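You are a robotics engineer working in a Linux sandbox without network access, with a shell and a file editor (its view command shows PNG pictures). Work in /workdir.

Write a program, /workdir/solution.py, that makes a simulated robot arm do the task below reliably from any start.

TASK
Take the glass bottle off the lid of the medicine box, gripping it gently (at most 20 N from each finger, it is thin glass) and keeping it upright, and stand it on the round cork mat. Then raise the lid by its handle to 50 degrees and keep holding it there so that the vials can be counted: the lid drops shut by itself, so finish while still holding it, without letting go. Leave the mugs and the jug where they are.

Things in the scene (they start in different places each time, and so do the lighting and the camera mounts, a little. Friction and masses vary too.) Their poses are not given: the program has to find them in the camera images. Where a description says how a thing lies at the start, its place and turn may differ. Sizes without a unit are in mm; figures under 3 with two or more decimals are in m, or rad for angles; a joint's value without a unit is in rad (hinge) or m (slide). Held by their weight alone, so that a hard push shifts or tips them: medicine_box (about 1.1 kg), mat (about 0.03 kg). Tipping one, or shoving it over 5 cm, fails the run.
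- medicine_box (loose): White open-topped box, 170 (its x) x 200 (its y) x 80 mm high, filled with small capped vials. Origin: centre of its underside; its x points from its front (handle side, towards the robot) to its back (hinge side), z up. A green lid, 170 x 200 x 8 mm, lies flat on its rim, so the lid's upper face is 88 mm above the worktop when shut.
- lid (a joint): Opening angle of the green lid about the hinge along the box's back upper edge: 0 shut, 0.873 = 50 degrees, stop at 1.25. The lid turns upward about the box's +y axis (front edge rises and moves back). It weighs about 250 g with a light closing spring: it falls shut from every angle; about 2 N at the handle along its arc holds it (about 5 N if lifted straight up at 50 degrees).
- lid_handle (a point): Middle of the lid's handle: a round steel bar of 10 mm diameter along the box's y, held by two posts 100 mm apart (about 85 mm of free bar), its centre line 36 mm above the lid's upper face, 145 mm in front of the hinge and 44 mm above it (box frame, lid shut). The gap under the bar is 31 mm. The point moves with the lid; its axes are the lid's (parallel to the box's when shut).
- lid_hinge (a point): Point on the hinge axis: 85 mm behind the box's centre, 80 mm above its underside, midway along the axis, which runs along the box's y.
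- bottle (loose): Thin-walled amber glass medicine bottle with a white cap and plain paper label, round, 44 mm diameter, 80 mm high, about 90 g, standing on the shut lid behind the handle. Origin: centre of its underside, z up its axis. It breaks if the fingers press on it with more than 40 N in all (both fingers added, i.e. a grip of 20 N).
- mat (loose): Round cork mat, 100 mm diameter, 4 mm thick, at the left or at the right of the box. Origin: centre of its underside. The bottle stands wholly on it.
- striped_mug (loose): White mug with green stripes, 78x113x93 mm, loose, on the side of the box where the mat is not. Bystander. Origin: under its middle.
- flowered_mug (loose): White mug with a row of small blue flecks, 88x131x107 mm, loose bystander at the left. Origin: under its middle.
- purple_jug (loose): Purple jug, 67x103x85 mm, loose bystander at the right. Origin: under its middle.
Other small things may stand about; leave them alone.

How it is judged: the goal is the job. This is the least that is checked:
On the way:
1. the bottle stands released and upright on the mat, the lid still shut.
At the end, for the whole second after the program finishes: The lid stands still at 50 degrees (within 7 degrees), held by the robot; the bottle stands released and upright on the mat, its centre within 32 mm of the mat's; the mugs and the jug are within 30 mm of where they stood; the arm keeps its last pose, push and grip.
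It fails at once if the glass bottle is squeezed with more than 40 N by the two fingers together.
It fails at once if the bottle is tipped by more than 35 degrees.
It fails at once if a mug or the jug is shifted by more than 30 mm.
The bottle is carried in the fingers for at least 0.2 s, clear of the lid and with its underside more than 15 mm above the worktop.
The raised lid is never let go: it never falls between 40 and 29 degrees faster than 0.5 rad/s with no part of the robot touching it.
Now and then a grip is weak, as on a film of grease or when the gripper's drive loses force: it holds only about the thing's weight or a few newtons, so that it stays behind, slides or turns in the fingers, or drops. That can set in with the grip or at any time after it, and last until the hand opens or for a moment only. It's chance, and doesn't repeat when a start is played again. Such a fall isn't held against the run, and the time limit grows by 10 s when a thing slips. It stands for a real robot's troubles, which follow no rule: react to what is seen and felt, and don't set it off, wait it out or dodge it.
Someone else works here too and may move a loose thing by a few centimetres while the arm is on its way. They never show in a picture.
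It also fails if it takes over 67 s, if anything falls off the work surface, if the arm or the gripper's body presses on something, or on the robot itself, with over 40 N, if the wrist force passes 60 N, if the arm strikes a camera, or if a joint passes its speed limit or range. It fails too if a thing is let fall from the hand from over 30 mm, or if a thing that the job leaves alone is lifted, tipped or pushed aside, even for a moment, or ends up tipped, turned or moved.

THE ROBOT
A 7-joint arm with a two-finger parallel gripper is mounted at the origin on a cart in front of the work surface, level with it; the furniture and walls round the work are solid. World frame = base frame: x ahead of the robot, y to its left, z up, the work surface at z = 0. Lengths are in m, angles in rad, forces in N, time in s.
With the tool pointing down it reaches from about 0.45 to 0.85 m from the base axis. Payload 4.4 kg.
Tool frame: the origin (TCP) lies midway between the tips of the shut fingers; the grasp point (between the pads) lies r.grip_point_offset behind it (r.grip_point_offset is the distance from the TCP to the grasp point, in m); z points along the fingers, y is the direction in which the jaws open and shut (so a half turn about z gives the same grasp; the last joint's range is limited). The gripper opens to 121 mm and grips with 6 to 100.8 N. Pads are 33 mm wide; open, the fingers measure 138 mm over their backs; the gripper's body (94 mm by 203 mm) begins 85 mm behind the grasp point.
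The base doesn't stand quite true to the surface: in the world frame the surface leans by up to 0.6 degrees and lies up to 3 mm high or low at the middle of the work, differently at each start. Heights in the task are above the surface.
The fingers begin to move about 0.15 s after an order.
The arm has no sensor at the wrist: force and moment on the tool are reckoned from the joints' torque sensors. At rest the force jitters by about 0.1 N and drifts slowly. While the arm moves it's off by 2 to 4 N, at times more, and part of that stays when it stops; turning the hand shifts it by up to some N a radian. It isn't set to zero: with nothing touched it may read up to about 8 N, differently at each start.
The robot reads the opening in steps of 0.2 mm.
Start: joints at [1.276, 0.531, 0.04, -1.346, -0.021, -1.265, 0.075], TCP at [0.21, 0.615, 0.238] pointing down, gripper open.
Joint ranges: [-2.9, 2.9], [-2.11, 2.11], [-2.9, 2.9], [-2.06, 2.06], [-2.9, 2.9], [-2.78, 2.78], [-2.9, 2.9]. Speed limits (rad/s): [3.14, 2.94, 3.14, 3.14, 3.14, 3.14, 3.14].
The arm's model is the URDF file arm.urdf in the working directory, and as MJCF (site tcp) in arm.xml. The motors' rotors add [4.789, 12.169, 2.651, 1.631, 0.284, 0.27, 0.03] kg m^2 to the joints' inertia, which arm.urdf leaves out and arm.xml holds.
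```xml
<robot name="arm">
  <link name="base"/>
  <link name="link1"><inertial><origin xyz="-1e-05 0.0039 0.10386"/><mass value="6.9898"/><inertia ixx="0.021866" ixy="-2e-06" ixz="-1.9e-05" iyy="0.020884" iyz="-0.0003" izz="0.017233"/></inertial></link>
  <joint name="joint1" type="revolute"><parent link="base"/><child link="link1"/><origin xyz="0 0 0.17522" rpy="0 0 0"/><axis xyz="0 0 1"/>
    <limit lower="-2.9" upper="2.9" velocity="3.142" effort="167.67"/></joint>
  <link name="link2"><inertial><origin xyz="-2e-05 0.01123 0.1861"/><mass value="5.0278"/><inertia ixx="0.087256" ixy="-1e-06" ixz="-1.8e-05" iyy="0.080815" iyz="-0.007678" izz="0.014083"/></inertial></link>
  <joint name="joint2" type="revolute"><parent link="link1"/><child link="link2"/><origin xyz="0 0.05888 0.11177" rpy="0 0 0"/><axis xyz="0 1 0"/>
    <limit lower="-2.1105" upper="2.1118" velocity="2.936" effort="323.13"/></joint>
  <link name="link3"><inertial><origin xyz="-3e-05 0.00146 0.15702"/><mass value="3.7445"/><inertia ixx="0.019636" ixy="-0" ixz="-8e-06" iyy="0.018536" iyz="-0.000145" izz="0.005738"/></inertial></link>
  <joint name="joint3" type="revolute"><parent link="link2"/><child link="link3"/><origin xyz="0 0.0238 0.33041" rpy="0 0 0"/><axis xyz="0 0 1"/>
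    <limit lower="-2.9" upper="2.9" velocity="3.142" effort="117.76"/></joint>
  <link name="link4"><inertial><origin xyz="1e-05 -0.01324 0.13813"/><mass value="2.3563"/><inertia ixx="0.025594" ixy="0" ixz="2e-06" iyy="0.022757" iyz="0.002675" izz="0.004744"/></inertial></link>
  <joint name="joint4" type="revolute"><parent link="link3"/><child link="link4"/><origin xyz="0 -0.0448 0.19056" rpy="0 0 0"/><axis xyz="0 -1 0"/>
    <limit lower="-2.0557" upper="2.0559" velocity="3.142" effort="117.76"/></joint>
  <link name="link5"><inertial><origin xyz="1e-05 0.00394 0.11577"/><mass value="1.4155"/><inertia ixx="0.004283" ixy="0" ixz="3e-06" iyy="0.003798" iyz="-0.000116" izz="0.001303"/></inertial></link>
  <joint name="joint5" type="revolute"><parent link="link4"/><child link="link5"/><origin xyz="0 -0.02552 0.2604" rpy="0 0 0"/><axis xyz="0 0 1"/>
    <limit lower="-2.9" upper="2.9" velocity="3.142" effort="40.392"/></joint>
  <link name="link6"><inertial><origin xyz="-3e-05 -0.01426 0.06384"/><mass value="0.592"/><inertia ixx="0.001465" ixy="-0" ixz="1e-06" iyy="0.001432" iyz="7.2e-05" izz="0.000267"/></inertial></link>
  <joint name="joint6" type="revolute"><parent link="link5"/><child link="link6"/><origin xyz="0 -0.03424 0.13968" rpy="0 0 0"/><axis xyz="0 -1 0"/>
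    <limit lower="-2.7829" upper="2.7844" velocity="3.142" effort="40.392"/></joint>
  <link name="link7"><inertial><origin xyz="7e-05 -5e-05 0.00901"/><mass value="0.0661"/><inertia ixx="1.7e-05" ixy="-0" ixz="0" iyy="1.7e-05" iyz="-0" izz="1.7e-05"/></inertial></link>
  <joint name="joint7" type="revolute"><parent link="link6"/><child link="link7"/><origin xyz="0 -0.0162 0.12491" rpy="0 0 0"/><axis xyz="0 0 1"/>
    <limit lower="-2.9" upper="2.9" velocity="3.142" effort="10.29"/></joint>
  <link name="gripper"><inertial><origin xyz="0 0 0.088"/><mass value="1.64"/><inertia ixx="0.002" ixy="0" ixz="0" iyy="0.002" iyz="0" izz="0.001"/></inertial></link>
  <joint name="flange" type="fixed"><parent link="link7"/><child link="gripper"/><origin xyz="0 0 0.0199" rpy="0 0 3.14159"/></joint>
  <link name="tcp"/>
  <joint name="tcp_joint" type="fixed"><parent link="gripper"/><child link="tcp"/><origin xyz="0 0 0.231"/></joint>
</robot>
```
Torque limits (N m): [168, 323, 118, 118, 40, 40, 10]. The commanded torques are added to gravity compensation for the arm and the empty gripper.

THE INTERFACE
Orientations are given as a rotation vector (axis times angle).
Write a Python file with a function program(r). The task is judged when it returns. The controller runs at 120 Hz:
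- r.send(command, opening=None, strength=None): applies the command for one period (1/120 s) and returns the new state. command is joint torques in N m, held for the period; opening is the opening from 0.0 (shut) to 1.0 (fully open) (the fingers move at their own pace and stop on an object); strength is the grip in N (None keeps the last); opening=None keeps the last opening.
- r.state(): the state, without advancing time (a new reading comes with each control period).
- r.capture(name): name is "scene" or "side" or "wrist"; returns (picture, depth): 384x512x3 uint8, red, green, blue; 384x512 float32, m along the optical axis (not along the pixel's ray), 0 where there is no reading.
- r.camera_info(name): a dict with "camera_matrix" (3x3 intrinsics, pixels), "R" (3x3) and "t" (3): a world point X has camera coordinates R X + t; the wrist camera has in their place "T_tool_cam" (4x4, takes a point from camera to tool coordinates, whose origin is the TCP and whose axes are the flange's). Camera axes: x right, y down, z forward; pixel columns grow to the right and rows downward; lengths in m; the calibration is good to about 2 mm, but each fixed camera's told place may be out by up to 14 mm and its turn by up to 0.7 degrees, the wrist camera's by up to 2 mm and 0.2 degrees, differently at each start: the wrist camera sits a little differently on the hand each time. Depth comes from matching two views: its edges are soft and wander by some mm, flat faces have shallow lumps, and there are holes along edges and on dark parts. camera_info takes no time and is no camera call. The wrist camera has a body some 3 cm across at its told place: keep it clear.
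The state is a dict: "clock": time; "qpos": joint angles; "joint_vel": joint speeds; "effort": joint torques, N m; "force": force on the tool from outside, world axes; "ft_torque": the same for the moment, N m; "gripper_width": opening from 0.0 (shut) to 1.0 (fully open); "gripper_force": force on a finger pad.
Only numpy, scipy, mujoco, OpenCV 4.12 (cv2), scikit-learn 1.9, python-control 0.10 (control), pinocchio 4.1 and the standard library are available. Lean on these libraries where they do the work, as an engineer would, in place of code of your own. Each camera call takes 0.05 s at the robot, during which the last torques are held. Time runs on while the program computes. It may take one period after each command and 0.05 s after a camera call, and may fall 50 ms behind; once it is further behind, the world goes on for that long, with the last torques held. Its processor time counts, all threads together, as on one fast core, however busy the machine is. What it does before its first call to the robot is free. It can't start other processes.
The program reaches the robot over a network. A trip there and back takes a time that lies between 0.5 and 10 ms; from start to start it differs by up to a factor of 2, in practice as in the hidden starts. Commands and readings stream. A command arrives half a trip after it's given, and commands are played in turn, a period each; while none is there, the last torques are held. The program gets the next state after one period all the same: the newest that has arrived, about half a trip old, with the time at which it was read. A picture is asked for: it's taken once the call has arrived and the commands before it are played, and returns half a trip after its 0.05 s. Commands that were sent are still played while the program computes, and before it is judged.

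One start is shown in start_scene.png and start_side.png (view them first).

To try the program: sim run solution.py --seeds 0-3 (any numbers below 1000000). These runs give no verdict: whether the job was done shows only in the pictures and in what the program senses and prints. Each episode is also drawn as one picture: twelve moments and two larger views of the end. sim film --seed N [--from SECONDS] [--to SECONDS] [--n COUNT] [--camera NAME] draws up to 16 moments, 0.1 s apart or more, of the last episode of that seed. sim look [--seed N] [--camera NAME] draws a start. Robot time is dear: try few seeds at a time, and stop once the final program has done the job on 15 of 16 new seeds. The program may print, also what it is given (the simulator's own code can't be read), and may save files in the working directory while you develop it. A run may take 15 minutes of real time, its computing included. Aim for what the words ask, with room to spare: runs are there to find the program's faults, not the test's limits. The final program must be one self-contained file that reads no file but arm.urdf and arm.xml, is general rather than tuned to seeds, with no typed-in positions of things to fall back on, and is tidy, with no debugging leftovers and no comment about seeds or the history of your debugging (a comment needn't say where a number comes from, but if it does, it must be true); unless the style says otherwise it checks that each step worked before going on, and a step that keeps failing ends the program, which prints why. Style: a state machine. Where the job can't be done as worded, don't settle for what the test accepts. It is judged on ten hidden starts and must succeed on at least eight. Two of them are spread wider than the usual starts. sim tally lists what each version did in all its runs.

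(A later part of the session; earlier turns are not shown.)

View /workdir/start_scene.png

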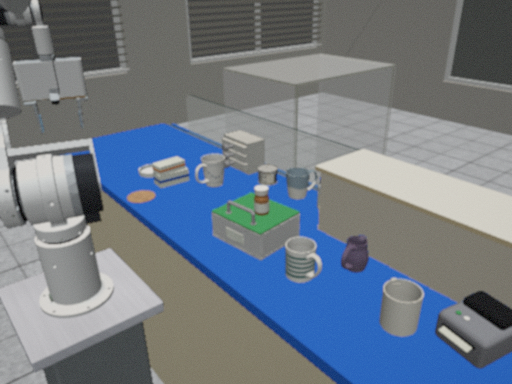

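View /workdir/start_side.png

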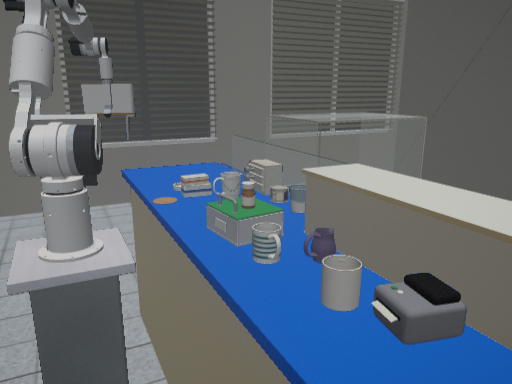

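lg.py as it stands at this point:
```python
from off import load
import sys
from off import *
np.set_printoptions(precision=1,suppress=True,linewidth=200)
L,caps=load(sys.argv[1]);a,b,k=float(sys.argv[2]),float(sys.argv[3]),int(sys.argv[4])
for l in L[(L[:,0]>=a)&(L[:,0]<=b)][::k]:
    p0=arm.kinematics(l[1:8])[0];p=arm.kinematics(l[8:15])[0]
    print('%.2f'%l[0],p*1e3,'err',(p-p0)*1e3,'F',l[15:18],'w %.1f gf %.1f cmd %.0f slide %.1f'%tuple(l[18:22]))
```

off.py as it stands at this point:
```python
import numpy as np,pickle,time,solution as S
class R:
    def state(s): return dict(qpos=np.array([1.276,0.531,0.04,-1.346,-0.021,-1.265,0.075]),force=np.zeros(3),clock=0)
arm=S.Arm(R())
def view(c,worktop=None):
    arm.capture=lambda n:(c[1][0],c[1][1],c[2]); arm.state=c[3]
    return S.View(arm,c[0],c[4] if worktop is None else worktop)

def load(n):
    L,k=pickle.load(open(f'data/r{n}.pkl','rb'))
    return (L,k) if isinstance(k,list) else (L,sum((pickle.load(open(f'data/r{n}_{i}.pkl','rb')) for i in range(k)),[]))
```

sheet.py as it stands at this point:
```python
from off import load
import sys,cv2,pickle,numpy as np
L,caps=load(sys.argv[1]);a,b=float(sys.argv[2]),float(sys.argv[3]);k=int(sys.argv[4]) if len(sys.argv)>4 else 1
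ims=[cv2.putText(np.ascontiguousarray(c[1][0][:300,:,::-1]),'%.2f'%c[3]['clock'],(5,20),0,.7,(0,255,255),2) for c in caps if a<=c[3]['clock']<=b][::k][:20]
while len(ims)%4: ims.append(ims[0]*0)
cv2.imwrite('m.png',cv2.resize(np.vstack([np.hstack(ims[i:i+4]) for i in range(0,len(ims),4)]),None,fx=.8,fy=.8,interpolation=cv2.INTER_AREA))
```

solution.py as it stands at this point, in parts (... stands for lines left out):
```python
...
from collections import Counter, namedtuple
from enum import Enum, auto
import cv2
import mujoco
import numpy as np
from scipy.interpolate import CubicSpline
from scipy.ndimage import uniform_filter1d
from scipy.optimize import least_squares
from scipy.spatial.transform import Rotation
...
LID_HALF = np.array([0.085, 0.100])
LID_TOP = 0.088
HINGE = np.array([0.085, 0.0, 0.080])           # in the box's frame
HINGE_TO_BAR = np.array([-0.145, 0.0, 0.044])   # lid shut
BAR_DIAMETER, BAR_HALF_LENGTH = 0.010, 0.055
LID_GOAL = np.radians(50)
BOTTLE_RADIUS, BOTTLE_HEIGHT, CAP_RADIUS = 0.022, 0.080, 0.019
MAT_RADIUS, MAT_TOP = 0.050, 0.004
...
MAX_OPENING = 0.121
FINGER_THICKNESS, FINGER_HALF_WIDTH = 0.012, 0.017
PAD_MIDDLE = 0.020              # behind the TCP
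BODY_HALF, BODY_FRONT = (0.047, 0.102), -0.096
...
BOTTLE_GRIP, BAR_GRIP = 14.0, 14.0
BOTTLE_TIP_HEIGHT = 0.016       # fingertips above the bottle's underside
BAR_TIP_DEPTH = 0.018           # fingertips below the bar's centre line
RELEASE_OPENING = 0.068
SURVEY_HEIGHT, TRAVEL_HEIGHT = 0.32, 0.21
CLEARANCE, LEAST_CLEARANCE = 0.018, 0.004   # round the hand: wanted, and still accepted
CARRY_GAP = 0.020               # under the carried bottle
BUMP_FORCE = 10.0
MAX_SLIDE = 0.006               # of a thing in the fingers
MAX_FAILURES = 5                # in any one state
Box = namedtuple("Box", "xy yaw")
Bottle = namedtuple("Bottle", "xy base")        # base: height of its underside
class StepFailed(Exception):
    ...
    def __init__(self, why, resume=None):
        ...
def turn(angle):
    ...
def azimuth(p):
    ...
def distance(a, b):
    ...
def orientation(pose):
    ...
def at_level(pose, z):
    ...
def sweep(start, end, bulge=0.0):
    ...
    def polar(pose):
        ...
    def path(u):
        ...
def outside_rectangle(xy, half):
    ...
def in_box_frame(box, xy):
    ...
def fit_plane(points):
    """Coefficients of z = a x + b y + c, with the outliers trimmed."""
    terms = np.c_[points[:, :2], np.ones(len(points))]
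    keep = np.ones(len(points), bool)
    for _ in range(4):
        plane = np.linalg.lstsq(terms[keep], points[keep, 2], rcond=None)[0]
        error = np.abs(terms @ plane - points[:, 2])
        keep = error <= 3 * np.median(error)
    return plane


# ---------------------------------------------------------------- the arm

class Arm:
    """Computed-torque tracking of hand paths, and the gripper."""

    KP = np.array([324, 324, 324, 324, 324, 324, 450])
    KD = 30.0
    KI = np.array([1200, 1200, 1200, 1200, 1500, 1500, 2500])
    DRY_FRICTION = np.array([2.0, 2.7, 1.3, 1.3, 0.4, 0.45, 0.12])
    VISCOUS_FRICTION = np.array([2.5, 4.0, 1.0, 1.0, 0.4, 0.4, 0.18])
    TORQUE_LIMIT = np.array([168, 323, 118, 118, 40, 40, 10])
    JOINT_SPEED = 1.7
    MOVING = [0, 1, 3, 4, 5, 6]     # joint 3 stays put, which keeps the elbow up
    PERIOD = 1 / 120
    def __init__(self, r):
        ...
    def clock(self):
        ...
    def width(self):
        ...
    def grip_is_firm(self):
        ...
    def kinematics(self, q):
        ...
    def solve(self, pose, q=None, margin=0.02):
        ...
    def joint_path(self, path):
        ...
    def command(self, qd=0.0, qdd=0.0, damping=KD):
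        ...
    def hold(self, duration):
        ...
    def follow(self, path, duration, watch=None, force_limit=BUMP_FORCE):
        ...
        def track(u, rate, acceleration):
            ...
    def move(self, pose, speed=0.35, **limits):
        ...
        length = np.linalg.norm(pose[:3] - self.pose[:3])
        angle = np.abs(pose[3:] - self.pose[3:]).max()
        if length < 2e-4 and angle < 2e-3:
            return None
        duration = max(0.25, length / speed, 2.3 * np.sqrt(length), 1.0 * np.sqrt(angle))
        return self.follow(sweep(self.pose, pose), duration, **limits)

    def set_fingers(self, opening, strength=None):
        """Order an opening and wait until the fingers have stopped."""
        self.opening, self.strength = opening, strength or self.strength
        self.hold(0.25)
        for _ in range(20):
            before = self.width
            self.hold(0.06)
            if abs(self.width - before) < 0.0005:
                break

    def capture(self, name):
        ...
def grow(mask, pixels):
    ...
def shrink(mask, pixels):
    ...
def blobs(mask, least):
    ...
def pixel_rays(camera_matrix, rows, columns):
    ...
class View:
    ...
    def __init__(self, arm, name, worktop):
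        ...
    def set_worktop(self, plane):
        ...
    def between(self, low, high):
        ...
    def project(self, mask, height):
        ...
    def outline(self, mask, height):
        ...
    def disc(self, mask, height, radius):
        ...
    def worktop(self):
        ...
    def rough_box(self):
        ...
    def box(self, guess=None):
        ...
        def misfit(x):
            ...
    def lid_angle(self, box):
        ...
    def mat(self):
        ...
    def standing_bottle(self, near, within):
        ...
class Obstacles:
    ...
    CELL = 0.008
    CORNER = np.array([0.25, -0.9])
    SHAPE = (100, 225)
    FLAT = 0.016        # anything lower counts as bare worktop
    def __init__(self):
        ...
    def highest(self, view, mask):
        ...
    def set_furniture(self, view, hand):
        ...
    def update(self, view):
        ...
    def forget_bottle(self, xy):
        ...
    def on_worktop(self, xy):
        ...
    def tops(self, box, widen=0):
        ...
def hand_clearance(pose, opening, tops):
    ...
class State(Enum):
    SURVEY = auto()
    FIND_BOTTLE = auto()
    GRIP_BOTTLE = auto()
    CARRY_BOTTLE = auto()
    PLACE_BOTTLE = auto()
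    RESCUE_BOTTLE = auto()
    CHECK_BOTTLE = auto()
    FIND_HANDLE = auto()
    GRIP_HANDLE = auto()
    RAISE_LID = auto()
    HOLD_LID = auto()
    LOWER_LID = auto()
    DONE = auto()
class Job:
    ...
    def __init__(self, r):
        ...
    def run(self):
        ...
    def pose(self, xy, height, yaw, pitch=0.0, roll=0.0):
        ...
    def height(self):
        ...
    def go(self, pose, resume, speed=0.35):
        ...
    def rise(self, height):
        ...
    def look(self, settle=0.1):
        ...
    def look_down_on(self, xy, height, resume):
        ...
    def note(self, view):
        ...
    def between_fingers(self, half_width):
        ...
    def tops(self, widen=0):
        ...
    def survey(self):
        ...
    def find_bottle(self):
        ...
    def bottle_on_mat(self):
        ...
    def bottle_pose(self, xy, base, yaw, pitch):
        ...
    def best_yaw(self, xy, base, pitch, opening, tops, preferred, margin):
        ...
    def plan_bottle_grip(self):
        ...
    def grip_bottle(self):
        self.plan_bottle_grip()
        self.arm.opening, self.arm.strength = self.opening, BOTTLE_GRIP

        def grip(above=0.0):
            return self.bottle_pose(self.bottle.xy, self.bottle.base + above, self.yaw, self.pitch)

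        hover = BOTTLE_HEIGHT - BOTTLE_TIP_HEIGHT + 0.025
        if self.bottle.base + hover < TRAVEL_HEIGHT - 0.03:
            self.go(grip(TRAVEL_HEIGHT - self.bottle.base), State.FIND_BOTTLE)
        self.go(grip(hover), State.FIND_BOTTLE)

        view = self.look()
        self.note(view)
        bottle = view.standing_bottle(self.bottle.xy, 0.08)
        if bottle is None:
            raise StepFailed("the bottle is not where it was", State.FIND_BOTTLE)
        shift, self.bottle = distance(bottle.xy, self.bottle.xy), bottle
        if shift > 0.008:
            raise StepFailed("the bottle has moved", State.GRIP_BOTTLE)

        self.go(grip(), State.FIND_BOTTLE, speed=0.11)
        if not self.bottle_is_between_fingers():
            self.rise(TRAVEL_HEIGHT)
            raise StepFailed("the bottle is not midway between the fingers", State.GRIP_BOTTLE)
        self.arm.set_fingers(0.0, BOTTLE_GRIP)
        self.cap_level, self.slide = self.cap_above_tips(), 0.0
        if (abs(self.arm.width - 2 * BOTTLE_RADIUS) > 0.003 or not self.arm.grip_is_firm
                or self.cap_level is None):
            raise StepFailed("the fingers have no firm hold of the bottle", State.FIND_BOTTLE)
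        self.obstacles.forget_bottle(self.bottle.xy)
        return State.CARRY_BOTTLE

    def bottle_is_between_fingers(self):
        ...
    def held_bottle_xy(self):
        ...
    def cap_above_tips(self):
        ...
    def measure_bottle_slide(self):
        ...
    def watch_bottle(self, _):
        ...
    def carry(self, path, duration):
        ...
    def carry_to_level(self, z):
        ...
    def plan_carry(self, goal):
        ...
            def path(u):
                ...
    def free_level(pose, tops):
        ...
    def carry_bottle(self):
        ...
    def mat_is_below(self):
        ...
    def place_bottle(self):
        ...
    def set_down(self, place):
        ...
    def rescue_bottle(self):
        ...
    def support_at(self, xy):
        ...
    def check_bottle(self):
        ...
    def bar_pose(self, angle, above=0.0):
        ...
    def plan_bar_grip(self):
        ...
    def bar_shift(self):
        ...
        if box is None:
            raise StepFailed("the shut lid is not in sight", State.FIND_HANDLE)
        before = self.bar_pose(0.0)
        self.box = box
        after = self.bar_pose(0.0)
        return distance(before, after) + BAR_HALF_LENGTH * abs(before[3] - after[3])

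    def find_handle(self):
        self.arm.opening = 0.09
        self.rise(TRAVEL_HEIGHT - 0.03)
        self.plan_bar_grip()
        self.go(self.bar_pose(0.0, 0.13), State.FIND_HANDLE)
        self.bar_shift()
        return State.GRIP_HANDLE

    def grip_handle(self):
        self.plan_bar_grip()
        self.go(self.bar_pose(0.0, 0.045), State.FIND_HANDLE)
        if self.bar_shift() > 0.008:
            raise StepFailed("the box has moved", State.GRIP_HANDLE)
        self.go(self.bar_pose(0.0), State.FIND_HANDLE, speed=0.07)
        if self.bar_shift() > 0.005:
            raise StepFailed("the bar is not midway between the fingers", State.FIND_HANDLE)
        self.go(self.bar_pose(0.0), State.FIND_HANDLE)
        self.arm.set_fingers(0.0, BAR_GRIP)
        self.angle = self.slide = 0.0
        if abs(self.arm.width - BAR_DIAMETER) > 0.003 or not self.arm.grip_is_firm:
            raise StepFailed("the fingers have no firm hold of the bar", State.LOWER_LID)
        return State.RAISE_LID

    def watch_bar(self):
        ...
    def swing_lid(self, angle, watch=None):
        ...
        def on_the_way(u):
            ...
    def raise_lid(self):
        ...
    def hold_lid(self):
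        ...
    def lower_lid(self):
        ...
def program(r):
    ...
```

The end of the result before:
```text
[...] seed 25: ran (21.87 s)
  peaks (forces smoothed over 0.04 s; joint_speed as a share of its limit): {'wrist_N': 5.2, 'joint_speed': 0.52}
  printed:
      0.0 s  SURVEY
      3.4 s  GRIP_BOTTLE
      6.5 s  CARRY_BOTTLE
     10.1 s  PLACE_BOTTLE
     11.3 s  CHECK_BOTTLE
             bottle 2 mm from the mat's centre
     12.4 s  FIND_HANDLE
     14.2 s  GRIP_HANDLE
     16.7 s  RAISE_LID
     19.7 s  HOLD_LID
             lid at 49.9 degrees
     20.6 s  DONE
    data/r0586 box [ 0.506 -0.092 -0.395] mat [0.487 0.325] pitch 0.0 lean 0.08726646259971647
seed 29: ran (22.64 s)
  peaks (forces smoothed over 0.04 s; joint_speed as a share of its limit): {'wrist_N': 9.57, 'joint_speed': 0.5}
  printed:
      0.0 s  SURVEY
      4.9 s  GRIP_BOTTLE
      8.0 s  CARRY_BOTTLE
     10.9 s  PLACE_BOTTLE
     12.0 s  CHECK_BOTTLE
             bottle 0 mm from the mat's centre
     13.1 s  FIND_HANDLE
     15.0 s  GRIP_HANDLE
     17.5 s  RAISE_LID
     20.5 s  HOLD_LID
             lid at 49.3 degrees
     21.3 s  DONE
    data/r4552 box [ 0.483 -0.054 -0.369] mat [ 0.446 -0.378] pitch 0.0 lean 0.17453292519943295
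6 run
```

```bash
cd /workdir; python3 lg.py 2027 7.9 9.3 2; python3 - <<'E'
from off import *
for n in ('6668','2027','6487','0359','0586','4552'):
    L,caps=load(n);F=L[:,15:18];base=F[0].copy();f=F[0].copy();m=[]
    for x in F: f+=.4*(x-f);base+=(f-base)/60;m.append(np.linalg.norm(f-base))
    m=np.array(m);from scipy.signal import find_peaks
    print(n,[(round(L[i,0],1),round(m[i],1)) for i in find_peaks(m,height=5,distance=60)[0].tolist()],'gf',L[:,19].max().round(1))
E
```

```text
7.90 [562.    3.9 103.9] err [-0.  -0.1  0.2] F [3.  5.7 3. ] w 82.2 gf 0.0 cmd 0 slide 0.0
7.92 [562.    3.9 103.9] err [ 0.  -0.1  0.2] F [2.9 5.7 3.1] w 79.6 gf 0.0 cmd 0 slide 0.0
7.93 [562.    3.9 103.9] err [-0.  -0.1  0.2] F [3.  5.8 3.1] w 76.8 gf 0.0 cmd 0 slide 0.0
7.95 [561.9   3.9 103.9] err [-0.  -0.1  0.2] F [3.  5.9 3.1] w 74.2 gf 0.0 cmd 0 slide 0.0
7.97 [561.9   3.9 103.9] err [-0.  -0.1  0.2] F [3.  5.6 3.2] w 71.4 gf 0.0 cmd 0 slide 0.0
7.98 [562.    3.9 103.9] err [ 0.  -0.1  0.2] F [2.9 5.6 3.2] w 68.6 gf 0.0 cmd 0 slide 0.0
8.00 [561.9   3.9 103.9] err [-0.  -0.1  0.2] F [2.9 5.7 3.1] w 66.0 gf 0.0 cmd 0 slide 0.0
8.02 [561.9   3.9 103.9] err [-0.  -0.1  0.2] F [2.9 5.7 3.2] w 63.2 gf 0.0 cmd 0 slide 0.0
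8.03 [561.9   3.9 103.9] err [-0.  -0.1  0.2] F [2.9 5.7 3.2] w 60.3 gf 0.0 cmd 0 slide 0.0
8.05 [561.9   3.9 103.9] err [-0.  -0.1  0.2] F [2.9 5.7 3.2] w 57.8 gf 0.0 cmd 0 slide 0.0
8.07 [561.9   3.9 103.9] err [-0.  -0.1  0.2] F [2.9 5.7 3.1] w 54.9 gf 0.0 cmd 0 slide 0.0
8.08 [561.9   3.9 103.9] err [-0.  -0.1  0.2] F [2.9 5.6 3.2] w 52.1 gf 0.0 cmd 0 slide 0.0
8.10 [561.9   3.9 103.9] err [-0.  -0.1  0.2] F [2.9 5.7 3. ] w 49.5 gf 0.0 cmd 0 slide 0.0
8.12 [561.9   3.9 103.9] err [-0.  -0.1  0.2] F [2.8 5.8 2.5] w 46.7 gf 1.1 cmd 0 slide 0.0
8.13 [561.9   3.9 103.9] err [-0.  -0.1  0.2] F [2.4 5.9 3.3] w 43.9 gf 0.0 cmd 0 slide 0.0
8.15 [562.    3.9 103.9] err [ 0.  -0.1  0.2] F [3.6 6.2 3.5] w 43.4 gf 14.0 cmd 0 slide 0.0
8.17 [561.9   3.9 103.9] err [-0.  -0.1  0.2] F [2.6 6.2 3.5] w 43.4 gf 14.0 cmd 0 slide 0.0
8.18 [561.9   3.9 103.9] err [-0.  -0.1  0.1] F [3.3 6.  3.6] w 43.4 gf 14.0 cmd 0 slide 0.0
8.20 [561.9   3.9 103.9] err [-0.  -0.1  0.1] F [3.2 5.9 3.5] w 43.4 gf 14.0 cmd 0 slide 0.0
8.22 [561.9   3.9 103.9] err [-0.  -0.1  0.1] F [3.  6.  3.4] w 43.4 gf 14.0 cmd 0 slide 0.0
8.23 [561.9   3.9 103.8] err [-0.  -0.1  0.1] F [3.1 6.1 3.8] w 43.4 gf 14.0 cmd 0 slide 0.0
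8.30 [561.9   3.9 103.8] err [-0.  -0.1  0.1] F [3.4 6.3 4.2] w 43.4 gf 14.0 cmd 0 slide 0.0
8.32 [561.9   3.9 103.8] err [-0.  -0.1  0.1] F [3.5 6.3 4.3] w 43.4 gf 14.0 cmd 0 slide 0.0
8.33 [561.9   3.9 103.8] err [-0.  -0.   0.1] F [3.3 6.1 4.2] w 43.4 gf 14.0 cmd 0 slide 0.0
8.35 [561.9   3.9 103.8] err [-0.  -0.   0.1] F [3.4 5.9 4.2] w 43.4 gf 8.0 cmd 0 slide 0.0
8.37 [561.9   4.  103.8] err [-0.  -0.   0.1] F [3.5 6.  3.9] w 43.4 gf 5.8 cmd 0 slide 0.0
8.38 [561.9   4.  103.8] err [-0. -0. -0.] F [3.5 5.9 2.7] w 43.4 gf 4.9 cmd 0 slide 0.0
8.40 [562.   4. 104.] err [ 0.  -0.  -0.1] F [3.3 6.3 1.5] w 43.4 gf 4.5 cmd 0 slide 0.0
8.42 [562.    4.  104.1] err [ 0.1 -0.  -0.2] F [3.5 6.  6.1] w 43.4 gf 4.4 cmd 0 slide 0.0
8.43 [562.   4. 104.] err [ 0.  -0.  -0.4] F [4.5 6.1 3.7] w 43.4 gf 4.3 cmd 0 slide 0.0
8.50 [561.9   4.  104. ] err [-0.   0.  -0.4] F [3.1 6.4 3.2] w 43.4 gf 4.2 cmd 0 slide 0.4
8.52 [561.9   4.  104. ] err [-0.   0.  -0.4] F [3.3 6.1 3.7] w 43.4 gf 4.2 cmd 0 slide 0.4
8.53 [561.9   4.  104. ] err [-0.  -0.  -0.4] F [3.1 6.1 3.7] w 43.4 gf 4.2 cmd 0 slide 0.4
8.55 [561.9   4.  104. ] err [-0.   0.  -0.3] F [3.  6.2 4.2] w 43.4 gf 4.2 cmd 0 slide 0.4
8.57 [561.9   4.  103.9] err [-0.  -0.  -0.3] F [3.4 5.8 4.6] w 43.4 gf 4.2 cmd 0 slide 0.4
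8.58 [561.9   4.  103.7] err [-0.  -0.  -0.3] F [3.6 6.1 4.9] w 43.4 gf 4.2 cmd 0 slide 0.4
8.60 [562.    4.  103.4] err [ 0.  -0.  -0.3] F [3.2 5.8 5.1] w 43.4 gf 4.2 cmd 0 slide 0.4
8.62 [562.    4.  103.1] err [ 0.  -0.  -0.3] F [2.7 5.7 4.9] w 43.4 gf 4.2 cmd 0 slide 0.4
8.63 [562.    4.  102.8] err [ 0.  -0.  -0.3] F [2.8 5.3 4.2] w 43.4 gf 4.2 cmd 0 slide 0.4
8.65 [562.    4.  102.5] err [ 0.  -0.  -0.3] F [3.4 5.5 4.4] w 43.4 gf 4.2 cmd 0 slide 0.4
8.67 [562.    4.  102.2] err [ 0.  -0.  -0.3] F [3.4 6.1 4. ] w 43.4 gf 4.2 cmd 0 slide 0.4
8.68 [562.   4. 102.] err [ 0.  -0.  -0.3] F [2.9 6.2 2.9] w 43.4 gf 4.2 cmd 0 slide 0.4
8.70 [562.    4.  101.8] err [ 0.1 -0.  -0.2] F [2.8 6.  2.9] w 43.4 gf 4.2 cmd 0 slide 0.4
8.72 [562.    4.  101.7] err [ 0.1 -0.  -0.2] F [3.1 5.9 2.8] w 43.4 gf 4.2 cmd 0 slide 0.4
8.73 [562.    4.  101.7] err [ 0.1 -0.  -0.1] F [3.  6.2 3. ] w 43.4 gf 4.2 cmd 0 slide 0.4
8.75 [562.    3.9 101.7] err [ 0.1 -0.  -0.1] F [3.  6.2 3.6] w 43.4 gf 4.2 cmd 0 slide 0.4
8.77 [562.    3.9 101.7] err [ 0.1 -0.  -0.1] F [2.7 6.1 3.2] w 43.4 gf 4.2 cmd 0 slide 0.4
8.78 [562.    3.9 101.7] err [ 0.1 -0.1 -0.1] F [2.8 6.1 3. ] w 43.4 gf 4.2 cmd 68 slide 0.4
8.80 [562.    3.9 101.7] err [ 0.1 -0.  -0.1] F [2.6 6.  3.1] w 43.4 gf 4.2 cmd 68 slide 0.4
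8.82 [562.    4.  101.7] err [ 0.1 -0.  -0.1] F [2.8 6.  3. ] w 43.4 gf 4.2 cmd 68 slide 0.4
8.83 [562.    3.9 101.7] err [ 0.1 -0.  -0.1] F [2.7 6.2 2.9] w 43.4 gf 4.2 cmd 68 slide 0.4
8.85 [562.    3.9 101.7] err [ 0.1 -0.  -0.1] F [2.6 6.1 3. ] w 43.4 gf 4.2 cmd 68 slide 0.4
8.87 [562.    3.9 101.7] err [ 0.1 -0.  -0.1] F [2.7 6.1 3.1] w 43.4 gf 4.2 cmd 68 slide 0.4
8.88 [562.    3.9 101.7] err [ 0.1 -0.1 -0.1] F [2.6 6.  3.1] w 43.4 gf 4.2 cmd 68 slide 0.4
8.90 [562.    3.9 101.7] err [ 0.1 -0.1 -0.1] F [2.7 5.9 3.2] w 43.4 gf 4.2 cmd 68 slide 0.4
8.92 [562.    3.9 101.7] err [ 0.1 -0.  -0.1] F [2.6 6.  3.1] w 43.4 gf 4.2 cmd 68 slide 0.4
8.93 [562.    3.9 101.7] err [ 0.1 -0.  -0.1] F [2.7 5.9 2.9] w 44.1 gf 0.0 cmd 68 slide 0.4
8.95 [562.    3.9 101.7] err [ 0.1 -0.1 -0.1] F [2.7 6.  2.9] w 45.3 gf 0.0 cmd 68 slide 0.4
8.97 [562.    3.9 101.7] err [ 0.1 -0.  -0.1] F [2.7 5.9 3. ] w 47.0 gf 0.0 cmd 68 slide 0.4
8.98 [562.    3.9 101.7] err [ 0.1 -0.1 -0.1] F [2.8 5.9 3. ] w 49.1 gf 0.0 cmd 68 slide 0.4
9.00 [562.    3.9 101.7] err [ 0.1 -0.  -0.1] F [2.7 6.  2.9] w 51.2 gf 0.0 cmd 68 slide 0.4
9.02 [562.    4.  101.7] err [ 0.1 -0.  -0.1] F [2.8 5.9 3. ] w 53.8 gf 0.0 cmd 68 slide 0.4
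9.03 [562.    3.9 101.7] err [ 0.1 -0.1 -0.1] F [2.8 5.9 3. ] w 56.1 gf 0.0 cmd 68 slide 0.4
9.05 [562.    3.9 101.7] err [ 0.1 -0.1 -0.1] F [2.8 5.9 3. ] w 58.7 gf 0.0 cmd 68 slide 0.4
9.07 [562.    3.9 101.7] err [ 0.1 -0.  -0.1] F [2.9 5.8 3. ] w 61.3 gf 0.0 cmd 68 slide 0.4
9.08 [562.    3.9 101.7] err [ 0.1 -0.  -0.1] F [2.8 5.8 3. ] w 63.4 gf 0.0 cmd 68 slide 0.4
9.10 [562.    4.  101.7] err [ 0.1 -0.  -0.1] F [2.8 5.9 3. ] w 64.6 gf 0.0 cmd 68 slide 0.4
9.12 [562.    3.9 101.7] err [ 0.1 -0.1 -0.1] F [2.8 5.6 3. ] w 65.7 gf 0.0 cmd 68 slide 0.4
9.13 [562.    3.9 101.7] err [ 0.1 -0.1 -0.1] F [2.8 5.7 2.9] w 66.4 gf 0.0 cmd 68 slide 0.4
9.15 [562.    3.9 101.7] err [ 0.1 -0.  -0.1] F [2.8 5.8 3. ] w 66.9 gf 0.0 cmd 68 slide 0.4
9.17 [562.    3.9 101.7] err [ 0.1 -0.  -0.1] F [2.8 5.8 2.9] w 67.1 gf 0.0 cmd 68 slide 0.4
9.18 [562.    3.9 101.7] err [ 0.1 -0.1 -0.1] F [2.8 5.6 2.9] w 67.4 gf 0.0 cmd 68 slide 0.4
9.20 [562.    3.9 101.7] err [ 0.1 -0.  -0.1] F [2.8 5.7 2.8] w 67.6 gf 0.0 cmd 68 slide 0.4
9.22 [562.    3.9 101.7] err [ 0.1 -0.1 -0.1] F [2.9 5.7 2.8] w 67.6 gf 0.0 cmd 68 slide 0.4
9.23 [562.    3.9 101.7] err [ 0.1 -0.  -0.1] F [2.8 5.6 2.9] w 67.8 gf 0.0 cmd 68 slide 0.4
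9.25 [562.    3.9 101.7] err [ 0.1 -0.1 -0.1] F [2.8 5.6 2.8] w 67.8 gf 0.0 cmd 68 slide 0.4
9.27 [562.    3.9 101.7] err [ 0.1 -0.  -0.1] F [2.7 5.7 2.7] w 67.8 gf 0.0 cmd 68 slide 0.4
9.28 [562.    3.9 101.7] err [ 0.1 -0.1 -0.1] F [2.8 5.7 2.6] w 67.8 gf 0.0 cmd 68 slide 0.4
9.30 [562.    3.9 101.7] err [ 0.1 -0.1 -0.1] F [2.7 5.6 2.7] w 67.8 gf 0.0 cmd 68 slide 0.4
6668 [(np.float64(9.8), np.float64(13.7))] gf 15.6
2027 [(np.float64(15.9), np.float64(5.5)), (np.float64(17.5), np.float64(16.7))] gf 14.8
6487 [(np.float64(11.5), np.float64(19.9))] gf 14.7
0359 [(np.float64(11.4), np.float64(17.3))] gf 15.9
0586 [] gf 14.8
4552 [(np.float64(2.9), np.float64(5.2)), (np.float64(11.5), np.float64(15.8)), (np.float64(14.2), np.float64(6.2))] gf 15.8
```

```bash
cd /workdir; python3 - <<'E'
s=open('solution.py').read()
def rep(a,b,n=1):
    global s
    assert s.count(a)==n,(s.count(a),a)
    s=s.replace(a,b)
rep('''    def set_fingers(self, opening, strength=None):
        """Order an opening and wait until the fingers have stopped."""
        self.opening, self.strength = opening, strength or self.strength
''','''    def close_on(self, width, strength):
        """Shut the fingers on a thing of known width, meeting it slowly."""
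        self.strength = strength
        self.opening = width + 0.010
        self.hold(max(self.width - self.opening, 0) / self.FINGER_SPEED)
        for self.opening in np.linspace(width + 0.010, width - 0.004, 40):
            self.command()
        self.set_fingers(0.0)

    def set_fingers(self, opening):
        """Order an opening and wait until the fingers have stopped."""
        self.opening = opening
''')
rep("    JOINT_SPEED = 1.7\n","    JOINT_SPEED = 1.7\n    FINGER_SPEED = 0.16\n")
rep("self.arm.set_fingers(0.0, BOTTLE_GRIP)","self.arm.close_on(2 * BOTTLE_RADIUS, BOTTLE_GRIP)")
rep("self.arm.set_fingers(0.0, BAR_GRIP)","self.arm.close_on(BAR_DIAMETER, BAR_GRIP)")
rep("self.arm.opening, self.arm.strength = self.opening, BOTTLE_GRIP","self.arm.opening = self.opening")
open('solution.py','w').write(s)
E
cat > inj.txt <<'E'
def inject(p,j,ns):
    """Test harness only: lets the fingers go slack (pad force still reading normal), or shifts beliefs."""
    send=p.send; st={'on':None,'done':set()}
    def wrapped(t,opening=None,strength=None):
        a=j.arm; w=a.width*1e3
        if opening==0 and st['on'] is None:
            if 'b' not in st['done'] and 42<w<45 and j.cap_level and BOTTLE(j): st['on']=(w+.7)/121; st['done'].add('b'); print('   INJECT bottle %.2f h=%.3f'%(a.clock,j.height()))
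            if 'h' not in st['done'] and 8<w<11 and BAR(j): st['on']=(w+BAR_GAP)/121; st['done'].add('h'); print('   INJECT bar %.2f'%a.clock)
        if opening>0: st['on']=None
        if st['on']:
            s=dict(send(t,opening=st['on'],strength=strength)); s['gripper_force']=strength; return s
        return send(t,opening=opening,strength=strength)
    p.send=wrapped
    if SHIFT:
        for name,attr in (('survey','bottle'),('find_handle','box')):
            def mk(f,attr):
                def g():
                    r=f()
                    if attr not in st['done']:
                        st['done'].add(attr); o=getattr(j,attr); setattr(j,attr,o._replace(xy=o.xy+np.array(SHIFT)))
                    return r
                return g
            setattr(j,name,mk(getattr(j,name),attr))
E
mk(){ (cat dev.py inj.txt; echo "$2") > inj_$1.py; }
mk a "BOTTLE=lambda j:True; BAR=lambda j:j.angle>0.0005; BAR_GAP=1.0; SHIFT=(0.03,-0.025)"
mk b "BOTTLE=lambda j:np.linalg.norm(j.arm.pose[:2]-j.bottle.xy)>-1 and j.arm.clock-j.last_check>=0 and np.linalg.norm(j.arm.kinematics(j.arm.q)[0][:2]-j.bottle.xy)>0.008; BAR=lambda j:j.angle>0.3; BAR_GAP=1.0; SHIFT=(-0.03,0.02)"
mk c "BOTTLE=lambda j:np.linalg.norm(j.arm.kinematics(j.arm.q)[0][:2]-j.bottle.xy)>0.15; BAR=lambda j:j.angle>0.8; BAR_GAP=1.0; SHIFT=None"
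sim run inj_a.py --seeds 15; sim run inj_b.py --seeds 17; sim run inj_c.py --seeds 20
```

```text
seed 15: ran (37.95 s)
  peaks (forces smoothed over 0.04 s; joint_speed as a share of its limit): {'wrist_N': 9.32, 'joint_speed': 0.41}
  printed:
      0.0 s  SURVEY
      3.0 s  GRIP_BOTTLE
             the bottle has moved
      4.6 s  GRIP_BOTTLE
      8.0 s  CARRY_BOTTLE
       INJECT bottle 8.01 h=0.104
             the bottle slid 13 mm in the fingers
      8.4 s  RESCUE_BOTTLE
     10.0 s  FIND_BOTTLE
     12.0 s  GRIP_BOTTLE
     15.2 s  CARRY_BOTTLE
     17.7 s  PLACE_BOTTLE
     19.6 s  CHECK_BOTTLE
             bottle 2 mm from the mat's centre
     20.7 s  FIND_HANDLE
     23.1 s  GRIP_HANDLE
             the box has moved
     24.0 s  GRIP_HANDLE
     26.9 s  RAISE_LID
       INJECT bar 27.09
             the bar slid 6 mm in the fingers
     27.6 s  LOWER_LID
     28.3 s  FIND_HANDLE
     29.6 s  GRIP_HANDLE
     32.8 s  RAISE_LID
     35.8 s  HOLD_LID
             lid at 49.3 degrees
     36.6 s  DONE
    data/r9148 box [ 0.525  0.117 -0.371] mat [0.386 0.211] pitch 0.2792526803190927 lean 0.0
seed 15 drawn, picture: /workdir/pics/film_20_15.png
1 run
seed 17: ran (36.59 s)
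  peaks (forces smoothed over 0.04 s; joint_speed as a share of its limit): {'wrist_N': 9.84, 'joint_speed': 0.38}
  printed:
      0.0 s  SURVEY
      5.3 s  GRIP_BOTTLE
             the bottle has moved
      6.7 s  GRIP_BOTTLE
      9.9 s  CARRY_BOTTLE
       INJECT bottle 10.91 h=0.145
             the bottle slid 41 mm in the fingers
     11.4 s  RESCUE_BOTTLE
     13.4 s  FIND_BOTTLE
     15.4 s  GRIP_BOTTLE
     18.6 s  CARRY_BOTTLE
     21.3 s  PLACE_BOTTLE
     23.4 s  CHECK_BOTTLE
             bottle 1 mm from the mat's centre
     24.5 s  FIND_HANDLE
     26.1 s  GRIP_HANDLE
             the box has moved
     27.0 s  GRIP_HANDLE
     29.9 s  RAISE_LID
       INJECT bar 31.16
     32.9 s  HOLD_LID
             lid at 47.6 degrees
             the lid's angle needed trimming
     34.5 s  HOLD_LID
             lid at 49.9 degrees
     35.3 s  DONE
    data/r5675 box [ 0.565  0.04  -0.068] mat [ 0.584 -0.299] pitch 0.0 lean 0.0
seed 17 drawn, picture: /workdir/pics/film_21_17.png
1 run
seed 20: ran (30.31 s)
  peaks (forces smoothed over 0.04 s; joint_speed as a share of its limit): {'wrist_N': 4.17, 'joint_speed': 0.48}; upsets: ['mat was moved 26 mm at 8.4 s']
  printed:
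      0.0 s  SURVEY
      3.4 s  GRIP_BOTTLE
      6.8 s  CARRY_BOTTLE
       INJECT bottle 8.54 h=0.124
             the bottle slid 24 mm in the fingers
      9.0 s  RESCUE_BOTTLE
     10.4 s  FIND_BOTTLE
     12.7 s  GRIP_BOTTLE
     16.2 s  CARRY_BOTTLE
     18.0 s  PLACE_BOTTLE
     19.2 s  CHECK_BOTTLE
             bottle 1 mm from the mat's centre
     20.3 s  FIND_HANDLE
     22.0 s  GRIP_HANDLE
     25.1 s  RAISE_LID
       INJECT bar 27.53
     28.2 s  HOLD_LID
             lid at 49.0 degrees
     29.0 s  DONE
    data/r5357 box [ 0.533 -0.062  0.002] mat [0.495 0.357] pitch 0.0 lean 0.0
seed 20 drawn, picture: /workdir/pics/film_22_20.png
1 run
```

```bash
cd /workdir; python3 sheet.py 5357 8.4 13; python3 lg.py 5357 8.4 10.4 6;  python3 lg.py 5675 10.9 13.4 8; python3 lg.py 9148 7.4 8.0 3; python3 -c "
from off import *
for n in ('9148','5675','5357'): print(load(n)[0][:,19].max())"; sim film --seed 17 --from 10.8 --to 13.6 --n 12 --camera side
```

View /workdir/m.png

```text
8.40 [514.6  85.6 126.4] err [-1.   1.7  0.1] F [ 9.6 -3.   1.8] w 43.7 gf 14.0 cmd 0 slide 0.2
8.45 [514.1  97.9 121.8] err [-0.6  2.  -0.5] F [ 9.  -3.6  1.5] w 43.7 gf 14.0 cmd 0 slide 0.2
8.55 [513.5 123.9 103.7] err [-0.   2.8 -1.7] F [ 9.9 -3.4  2.7] w 43.7 gf 14.0 cmd 44 slide 0.0
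8.60 [513.4 137.2  90.2] err [ 0.1  3.  -2.2] F [ 9.  -2.9 -0.5] w 43.7 gf 14.0 cmd 44 slide 0.0
8.65 [513.4 150.5  75.7] err [ 0.   3.1 -2.5] F [ 8.5 -4.2 -2.5] w 43.7 gf 14.0 cmd 44 slide 0.0
8.75 [513.4 177.   52.3] err [-0.8  2.5 -2.8] F [ 8.3 -2.4 -2. ] w 44.1 gf 0.1 cmd 44 slide 0.3
8.80 [514.3 190.6  46. ] err [-0.6  2.5 -1.8] F [ 8.3 -2.5 -1.6] w 44.4 gf 0.0 cmd 44 slide 0.3
8.90 [516.8 218.   42. ] err [0.3 2.4 0.1] F [ 8.7 -1.7 -0.2] w 44.4 gf 0.1 cmd 44 slide 23.7
8.95 [517.4 227.5  42.3] err [0.2 1.3 0.4] F [8.9 0.6 0.9] w 44.4 gf 0.0 cmd 44 slide 23.7
9.00 [517.7 230.9  42.3] err [0.3 0.1 0.4] F [9.8 1.2 0.5] w 44.4 gf 0.0 cmd 44 slide 23.7
9.10 [517.5 230.9  42.1] err [ 0.1 -0.   0.2] F [ 8.6 -1.9  0.4] w 44.4 gf 0.2 cmd 44 slide 25.2
9.15 [517.4 231.   42. ] err [-0.   0.1  0.1] F [ 8.9 -2.5  0.6] w 44.4 gf 0.1 cmd 44 slide 25.2
9.20 [517.3 231.   41.6] err [-0.2  0.1 -0. ] F [ 8.1 -2.1  0.9] w 44.4 gf 0.1 cmd 44 slide 25.2
9.25 [517.3 231.   40.8] err [-0.2  0.1 -0.1] F [ 8.  -2.2  1.7] w 44.4 gf 0.1 cmd 44 slide 25.2
9.30 [517.4 231.2  39.5] err [-0.   0.2 -0.1] F [ 8.4 -2.2  1. ] w 44.4 gf 0.1 cmd 44 slide 25.2
9.35 [517.5 231.2  37.6] err [ 0.1  0.2 -0.2] F [ 9.  -3.3  2.1] w 44.4 gf 0.1 cmd 44 slide 25.2
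9.40 [517.6 231.1  35.3] err [ 0.2  0.2 -0.3] F [ 9.4 -2.6  1.8] w 44.4 gf 0.0 cmd 44 slide 25.2
9.45 [517.7 231.1  32.7] err [ 0.3  0.1 -0.3] F [ 8.9 -2.3  0.2] w 44.4 gf 0.0 cmd 44 slide 25.2
9.50 [517.7 231.1  29.9] err [ 0.3  0.1 -0.4] F [ 8.3 -1.5  0.7] w 44.4 gf 0.0 cmd 44 slide 25.2
9.55 [517.7 231.1  27.1] err [ 0.3  0.2 -0.4] F [ 9.5 -2.4  0.4] w 44.4 gf 0.0 cmd 44 slide 25.2
9.60 [517.7 231.1  24.4] err [ 0.2  0.1 -0.4] F [ 8.6 -2.1  0.2] w 44.4 gf 0.1 cmd 44 slide 25.2
9.65 [517.6 231.1  22. ] err [ 0.2  0.1 -0.4] F [ 7.5 -2.8 -0.1] w 44.4 gf 0.1 cmd 44 slide 25.2
9.70 [517.5 231.1  20.1] err [ 0.1  0.1 -0.3] F [ 8.8 -2.7  0.8] w 44.4 gf 0.1 cmd 44 slide 25.2
9.75 [517.5 231.1  18.8] err [ 0.1  0.1 -0.1] F [ 9.2 -2.6  0.7] w 44.4 gf 0.1 cmd 44 slide 25.2
9.80 [517.5 231.1  18. ] err [ 0.1  0.2 -0. ] F [ 8.  -3.2  0.5] w 44.4 gf 0.1 cmd 44 slide 25.2
9.85 [517.6 231.2  17.7] err [0.1 0.2 0.1] F [ 8.2 -2.5  0.9] w 44.4 gf 0.1 cmd 44 slide 25.2
9.90 [517.5 231.1  17.7] err [0.1 0.2 0.2] F [ 8.  -2.5  1.1] w 44.4 gf 0.1 cmd 44 slide 25.2
9.95 [517.5 231.1  17.7] err [0.1 0.2 0.2] F [ 8.1 -2.5  1.1] w 44.4 gf 0.1 cmd 68 slide 25.2
10.00 [517.5 231.1  17.7] err [0.1 0.2 0.2] F [ 8.  -2.4  1.1] w 44.4 gf 0.1 cmd 68 slide 25.2
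10.05 [517.5 231.1  17.7] err [0.1 0.2 0.2] F [ 8.1 -2.4  1. ] w 44.4 gf 0.1 cmd 68 slide 25.2
10.10 [517.5 231.1  17.7] err [0.1 0.2 0.2] F [ 8.  -2.3  0.9] w 45.1 gf 0.0 cmd 68 slide 25.2
10.15 [517.5 231.1  17.7] err [0.1 0.2 0.2] F [ 7.9 -2.2  0.8] w 50.0 gf 0.0 cmd 68 slide 25.2
10.20 [517.5 231.1  17.7] err [0.1 0.2 0.2] F [ 8.1 -2.2  0.7] w 57.0 gf 0.0 cmd 68 slide 25.2
10.25 [517.5 231.1  17.7] err [0.1 0.2 0.2] F [ 8.1 -2.2  0.8] w 63.9 gf 0.0 cmd 68 slide 25.2
10.30 [517.5 231.1  17.7] err [0.1 0.2 0.2] F [ 8.1 -2.2  0.7] w 66.4 gf 0.0 cmd 68 slide 25.2
10.35 [517.5 231.1  17.7] err [0.1 0.2 0.2] F [ 8.1 -2.2  0.8] w 67.4 gf 0.0 cmd 68 slide 25.2
10.40 [517.5 231.1  17.7] err [0.1 0.2 0.2] F [ 8.1 -2.2  0.8] w 67.8 gf 0.0 cmd 68 slide 25.2
10.90 [593.1  70.7 149. ] err [-0.1 -0.9  0.1] F [ 5.3 -0.5 -3. ] w 43.7 gf 14.0 cmd 0 slide 0.0
11.02 [591.6  61.1 149. ] err [-0.6 -1.1  0. ] F [ 6.6  0.9 -1.2] w 43.7 gf 14.0 cmd 44 slide -0.0
11.08 [590.6  53.5 149. ] err [-0.6 -1.2  0. ] F [ 5.8  0.7 -1.7] w 43.9 gf 2.0 cmd 44 slide -0.0
11.20 [588.5  36.3 149.2] err [-0.4 -1.6  0.2] F [ 6.1  0.1 -0.4] w 44.4 gf 0.0 cmd 44 slide 0.4
11.27 [587.   24.6 149.2] err [-0.3 -1.5  0.3] F [ 5.8  0.3 -1.1] w 44.4 gf 0.1 cmd 44 slide 0.4
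11.38 [584.1   5.1 149.2] err [-0.2 -1.3  0.2] F [ 3.7 -3.8 -2.6] w 44.4 gf 0.0 cmd 44 slide 41.4
11.50 [584.    6.  149.1] err [-0.1  1.2  0.2] F [ 5.6  0.5 -0.9] w 44.4 gf 0.0 cmd 44 slide 42.3
11.57 [584.    5.9 149.1] err [-0.1  1.1  0.2] F [ 5.5 -0.9 -1.1] w 44.4 gf 0.0 cmd 44 slide 42.3
11.63 [584.    5.8 149. ] err [-0.1  1.1  0.3] F [ 5.4 -1.  -1.3] w 44.4 gf 0.0 cmd 44 slide 42.3
11.70 [584.1   5.8 148.3] err [0.1 1.  0.2] F [ 4.9 -0.8 -0.6] w 44.4 gf 0.0 cmd 44 slide 42.3
11.77 [584.2   5.7 147. ] err [ 0.1  0.9 -0. ] F [ 6.2 -1.4  0. ] w 44.4 gf 0.0 cmd 44 slide 42.3
11.83 [584.2   5.6 145.1] err [ 0.1  0.9 -0.3] F [ 6.  -1.7 -1.2] w 44.4 gf 0.0 cmd 44 slide 42.3
11.90 [584.1   5.6 142.9] err [ 0.   0.8 -0.5] F [ 5.9 -0.2 -0.7] w 44.4 gf 0.0 cmd 44 slide 42.3
11.97 [584.1   5.6 140.2] err [-0.   0.8 -0.5] F [ 5.7 -1.2  1.2] w 44.4 gf 0.0 cmd 44 slide 42.3
12.03 [584.1   5.3 137.2] err [ 0.1  0.5 -0.5] F [ 5.6 -1.   0.9] w 44.4 gf 0.3 cmd 44 slide 42.3
12.10 [584.1   5.  133.8] err [ 0.1  0.2 -0.4] F [ 5.4 -0.6  0.1] w 44.4 gf 0.2 cmd 44 slide 42.3
12.17 [584.1   4.9 130.1] err [ 0.1  0.1 -0.5] F [ 5.4 -0.8  0.2] w 44.4 gf 0.1 cmd 44 slide 42.3
12.23 [584.1   4.9 126.3] err [ 0.   0.1 -0.5] F [ 5.8 -0.9  0.2] w 44.4 gf 0.0 cmd 44 slide 42.3
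12.30 [584.1   4.9 122.7] err [ 0.   0.1 -0.5] F [ 5.5 -0.5 -0.3] w 44.4 gf 0.1 cmd 44 slide 42.3
12.37 [584.    4.9 119.1] err [-0.   0.1 -0.5] F [ 5.3 -0.6 -1.4] w 44.4 gf 0.1 cmd 44 slide 42.3
12.43 [584.    4.9 115.9] err [-0.   0.1 -0.4] F [ 4.5  0.1 -1.1] w 44.4 gf 0.1 cmd 44 slide 42.3
12.50 [584.    4.9 113. ] err [-0.   0.1 -0.4] F [ 5.6 -0.4 -1.8] w 44.4 gf 0.1 cmd 44 slide 42.3
12.57 [584.    4.9 110.7] err [-0.   0.1 -0.3] F [ 5.8 -1.1  0. ] w 44.4 gf 0.1 cmd 44 slide 42.3
12.63 [584.    4.9 108.9] err [-0.   0.2 -0.2] F [ 5.1 -1.4 -0.5] w 44.4 gf 0.1 cmd 44 slide 42.3
12.70 [584.1   4.9 107.5] err [ 0.   0.2 -0.1] F [ 4.5 -1.3 -1.2] w 44.4 gf 0.1 cmd 44 slide 42.3
12.77 [584.1   5.  106.8] err [ 0.   0.2 -0. ] F [ 5.1 -1.  -0.8] w 44.4 gf 0.2 cmd 44 slide 42.3
12.83 [584.1   5.  106.5] err [0.1 0.2 0.1] F [ 5.7 -1.4 -1.3] w 44.4 gf 0.1 cmd 44 slide 42.3
12.90 [584.1   5.  106.5] err [0.  0.2 0.2] F [ 5.7 -1.5 -1.2] w 44.4 gf 0.1 cmd 44 slide 42.3
12.97 [584.1   4.9 106.5] err [0.  0.2 0.2] F [ 5.5 -1.2 -1.4] w 44.4 gf 0.1 cmd 68 slide 42.3
13.03 [584.1   4.9 106.5] err [0.  0.2 0.2] F [ 5.7 -1.3 -1.3] w 44.4 gf 0.0 cmd 68 slide 42.3
13.10 [584.1   4.9 106.5] err [0.  0.2 0.2] F [ 5.6 -1.2 -1.5] w 44.6 gf 0.0 cmd 68 slide 42.3
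13.17 [584.1   4.9 106.5] err [0.  0.2 0.2] F [ 5.5 -1.5 -1.3] w 50.9 gf 0.0 cmd 68 slide 42.3
13.23 [584.1   4.9 106.4] err [0.  0.1 0.2] F [ 5.4 -1.7 -1.2] w 60.8 gf 0.0 cmd 68 slide 42.3
13.30 [584.1   4.8 106.4] err [0.  0.1 0.2] F [ 5.6 -1.6 -1. ] w 66.2 gf 0.0 cmd 68 slide 42.3
13.37 [584.1   4.8 106.4] err [0.  0.  0.2] F [ 5.6 -1.9 -1.1] w 67.6 gf 0.0 cmd 68 slide 42.3
7.40 [533.7 114.3 103.6] err [-0.   0.1  0.2] F [ 1.  -3.5  1.2] w 63.2 gf 0.0 cmd 49 slide 0.0
7.42 [533.7 114.3 103.6] err [0.  0.1 0.2] F [ 1.  -3.4  1.2] w 59.4 gf 0.0 cmd 48 slide 0.0
7.45 [533.7 114.3 103.5] err [-0.   0.1  0.2] F [ 1.  -3.4  1. ] w 57.3 gf 0.0 cmd 47 slide 0.0
7.47 [533.7 114.3 103.5] err [-0.   0.1  0.2] F [ 1.1 -3.4  1.5] w 55.4 gf 0.0 cmd 46 slide 0.0
7.50 [533.7 114.3 103.5] err [-0.   0.1  0.2] F [ 0.9 -3.4  1.2] w 54.0 gf 0.0 cmd 45 slide 0.0
7.53 [533.7 114.3 103.5] err [-0.   0.1  0.2] F [ 1.  -3.3  1.5] w 52.6 gf 0.0 cmd 44 slide 0.0
7.55 [533.7 114.3 103.5] err [-0.   0.1  0.2] F [ 1.  -3.4  1.5] w 51.4 gf 0.0 cmd 43 slide 0.0
7.58 [533.7 114.3 103.5] err [-0.   0.1  0.2] F [ 1.  -3.3  1.6] w 50.2 gf 0.0 cmd 42 slide 0.0
7.60 [533.7 114.3 103.5] err [-0.   0.1  0.2] F [ 1.  -3.4  1.5] w 49.1 gf 0.0 cmd 41 slide 0.0
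7.62 [533.7 114.3 103.5] err [-0.   0.1  0.1] F [ 0.9 -3.3  1.5] w 48.1 gf 0.0 cmd 0 slide 0.0
7.65 [533.7 114.3 103.5] err [-0.   0.1  0.1] F [ 0.7 -3.3  1.7] w 47.0 gf 0.1 cmd 0 slide 0.0
7.67 [533.7 114.3 103.5] err [-0.   0.1  0.1] F [ 0.7 -3.3  1.7] w 45.8 gf 0.1 cmd 0 slide 0.0
7.70 [533.7 114.2 103.5] err [-0.   0.   0.1] F [ 0.7 -3.3  1.7] w 44.8 gf 0.1 cmd 0 slide 0.0
7.72 [533.7 114.2 103.5] err [-0.   0.   0.1] F [ 0.4 -3.2  1.9] w 43.7 gf 13.6 cmd 0 slide 0.0
7.75 [533.7 114.2 103.5] err [-0.   0.   0.1] F [ 0.4 -3.3  1.8] w 43.7 gf 14.0 cmd 0 slide 0.0
7.78 [533.7 114.2 103.5] err [-0.   0.   0.1] F [ 0.4 -3.4  1.8] w 43.7 gf 14.0 cmd 0 slide 0.0
7.80 [533.7 114.2 103.5] err [-0.   0.   0.1] F [ 0.3 -3.3  1.9] w 43.7 gf 14.0 cmd 0 slide 0.0
7.83 [533.7 114.2 103.5] err [-0.   0.   0.1] F [ 0.4 -3.3  1.9] w 43.7 gf 14.0 cmd 0 slide 0.0
7.85 [533.7 114.2 103.5] err [-0.   0.   0.1] F [ 0.5 -3.3  2.1] w 43.7 gf 14.0 cmd 0 slide 0.0
7.88 [533.7 114.2 103.5] err [-0.   0.   0.1] F [ 0.4 -3.3  1.9] w 43.7 gf 14.0 cmd 0 slide 0.0
7.90 [533.7 114.2 103.5] err [-0.   0.   0.1] F [ 0.4 -3.2  2. ] w 43.7 gf 14.0 cmd 0 slide 0.0
7.92 [533.7 114.2 103.5] err [-0.   0.   0.1] F [ 0.5 -3.2  1.9] w 43.7 gf 14.0 cmd 0 slide 0.0
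7.95 [533.7 114.2 103.5] err [-0.   0.   0.1] F [ 0.4 -3.2  1.9] w 43.7 gf 14.0 cmd 0 slide 0.0
14.314437545835972
14.147125594317913
14.097944721579552
picture: /workdir/pics/part_0_17.png
```

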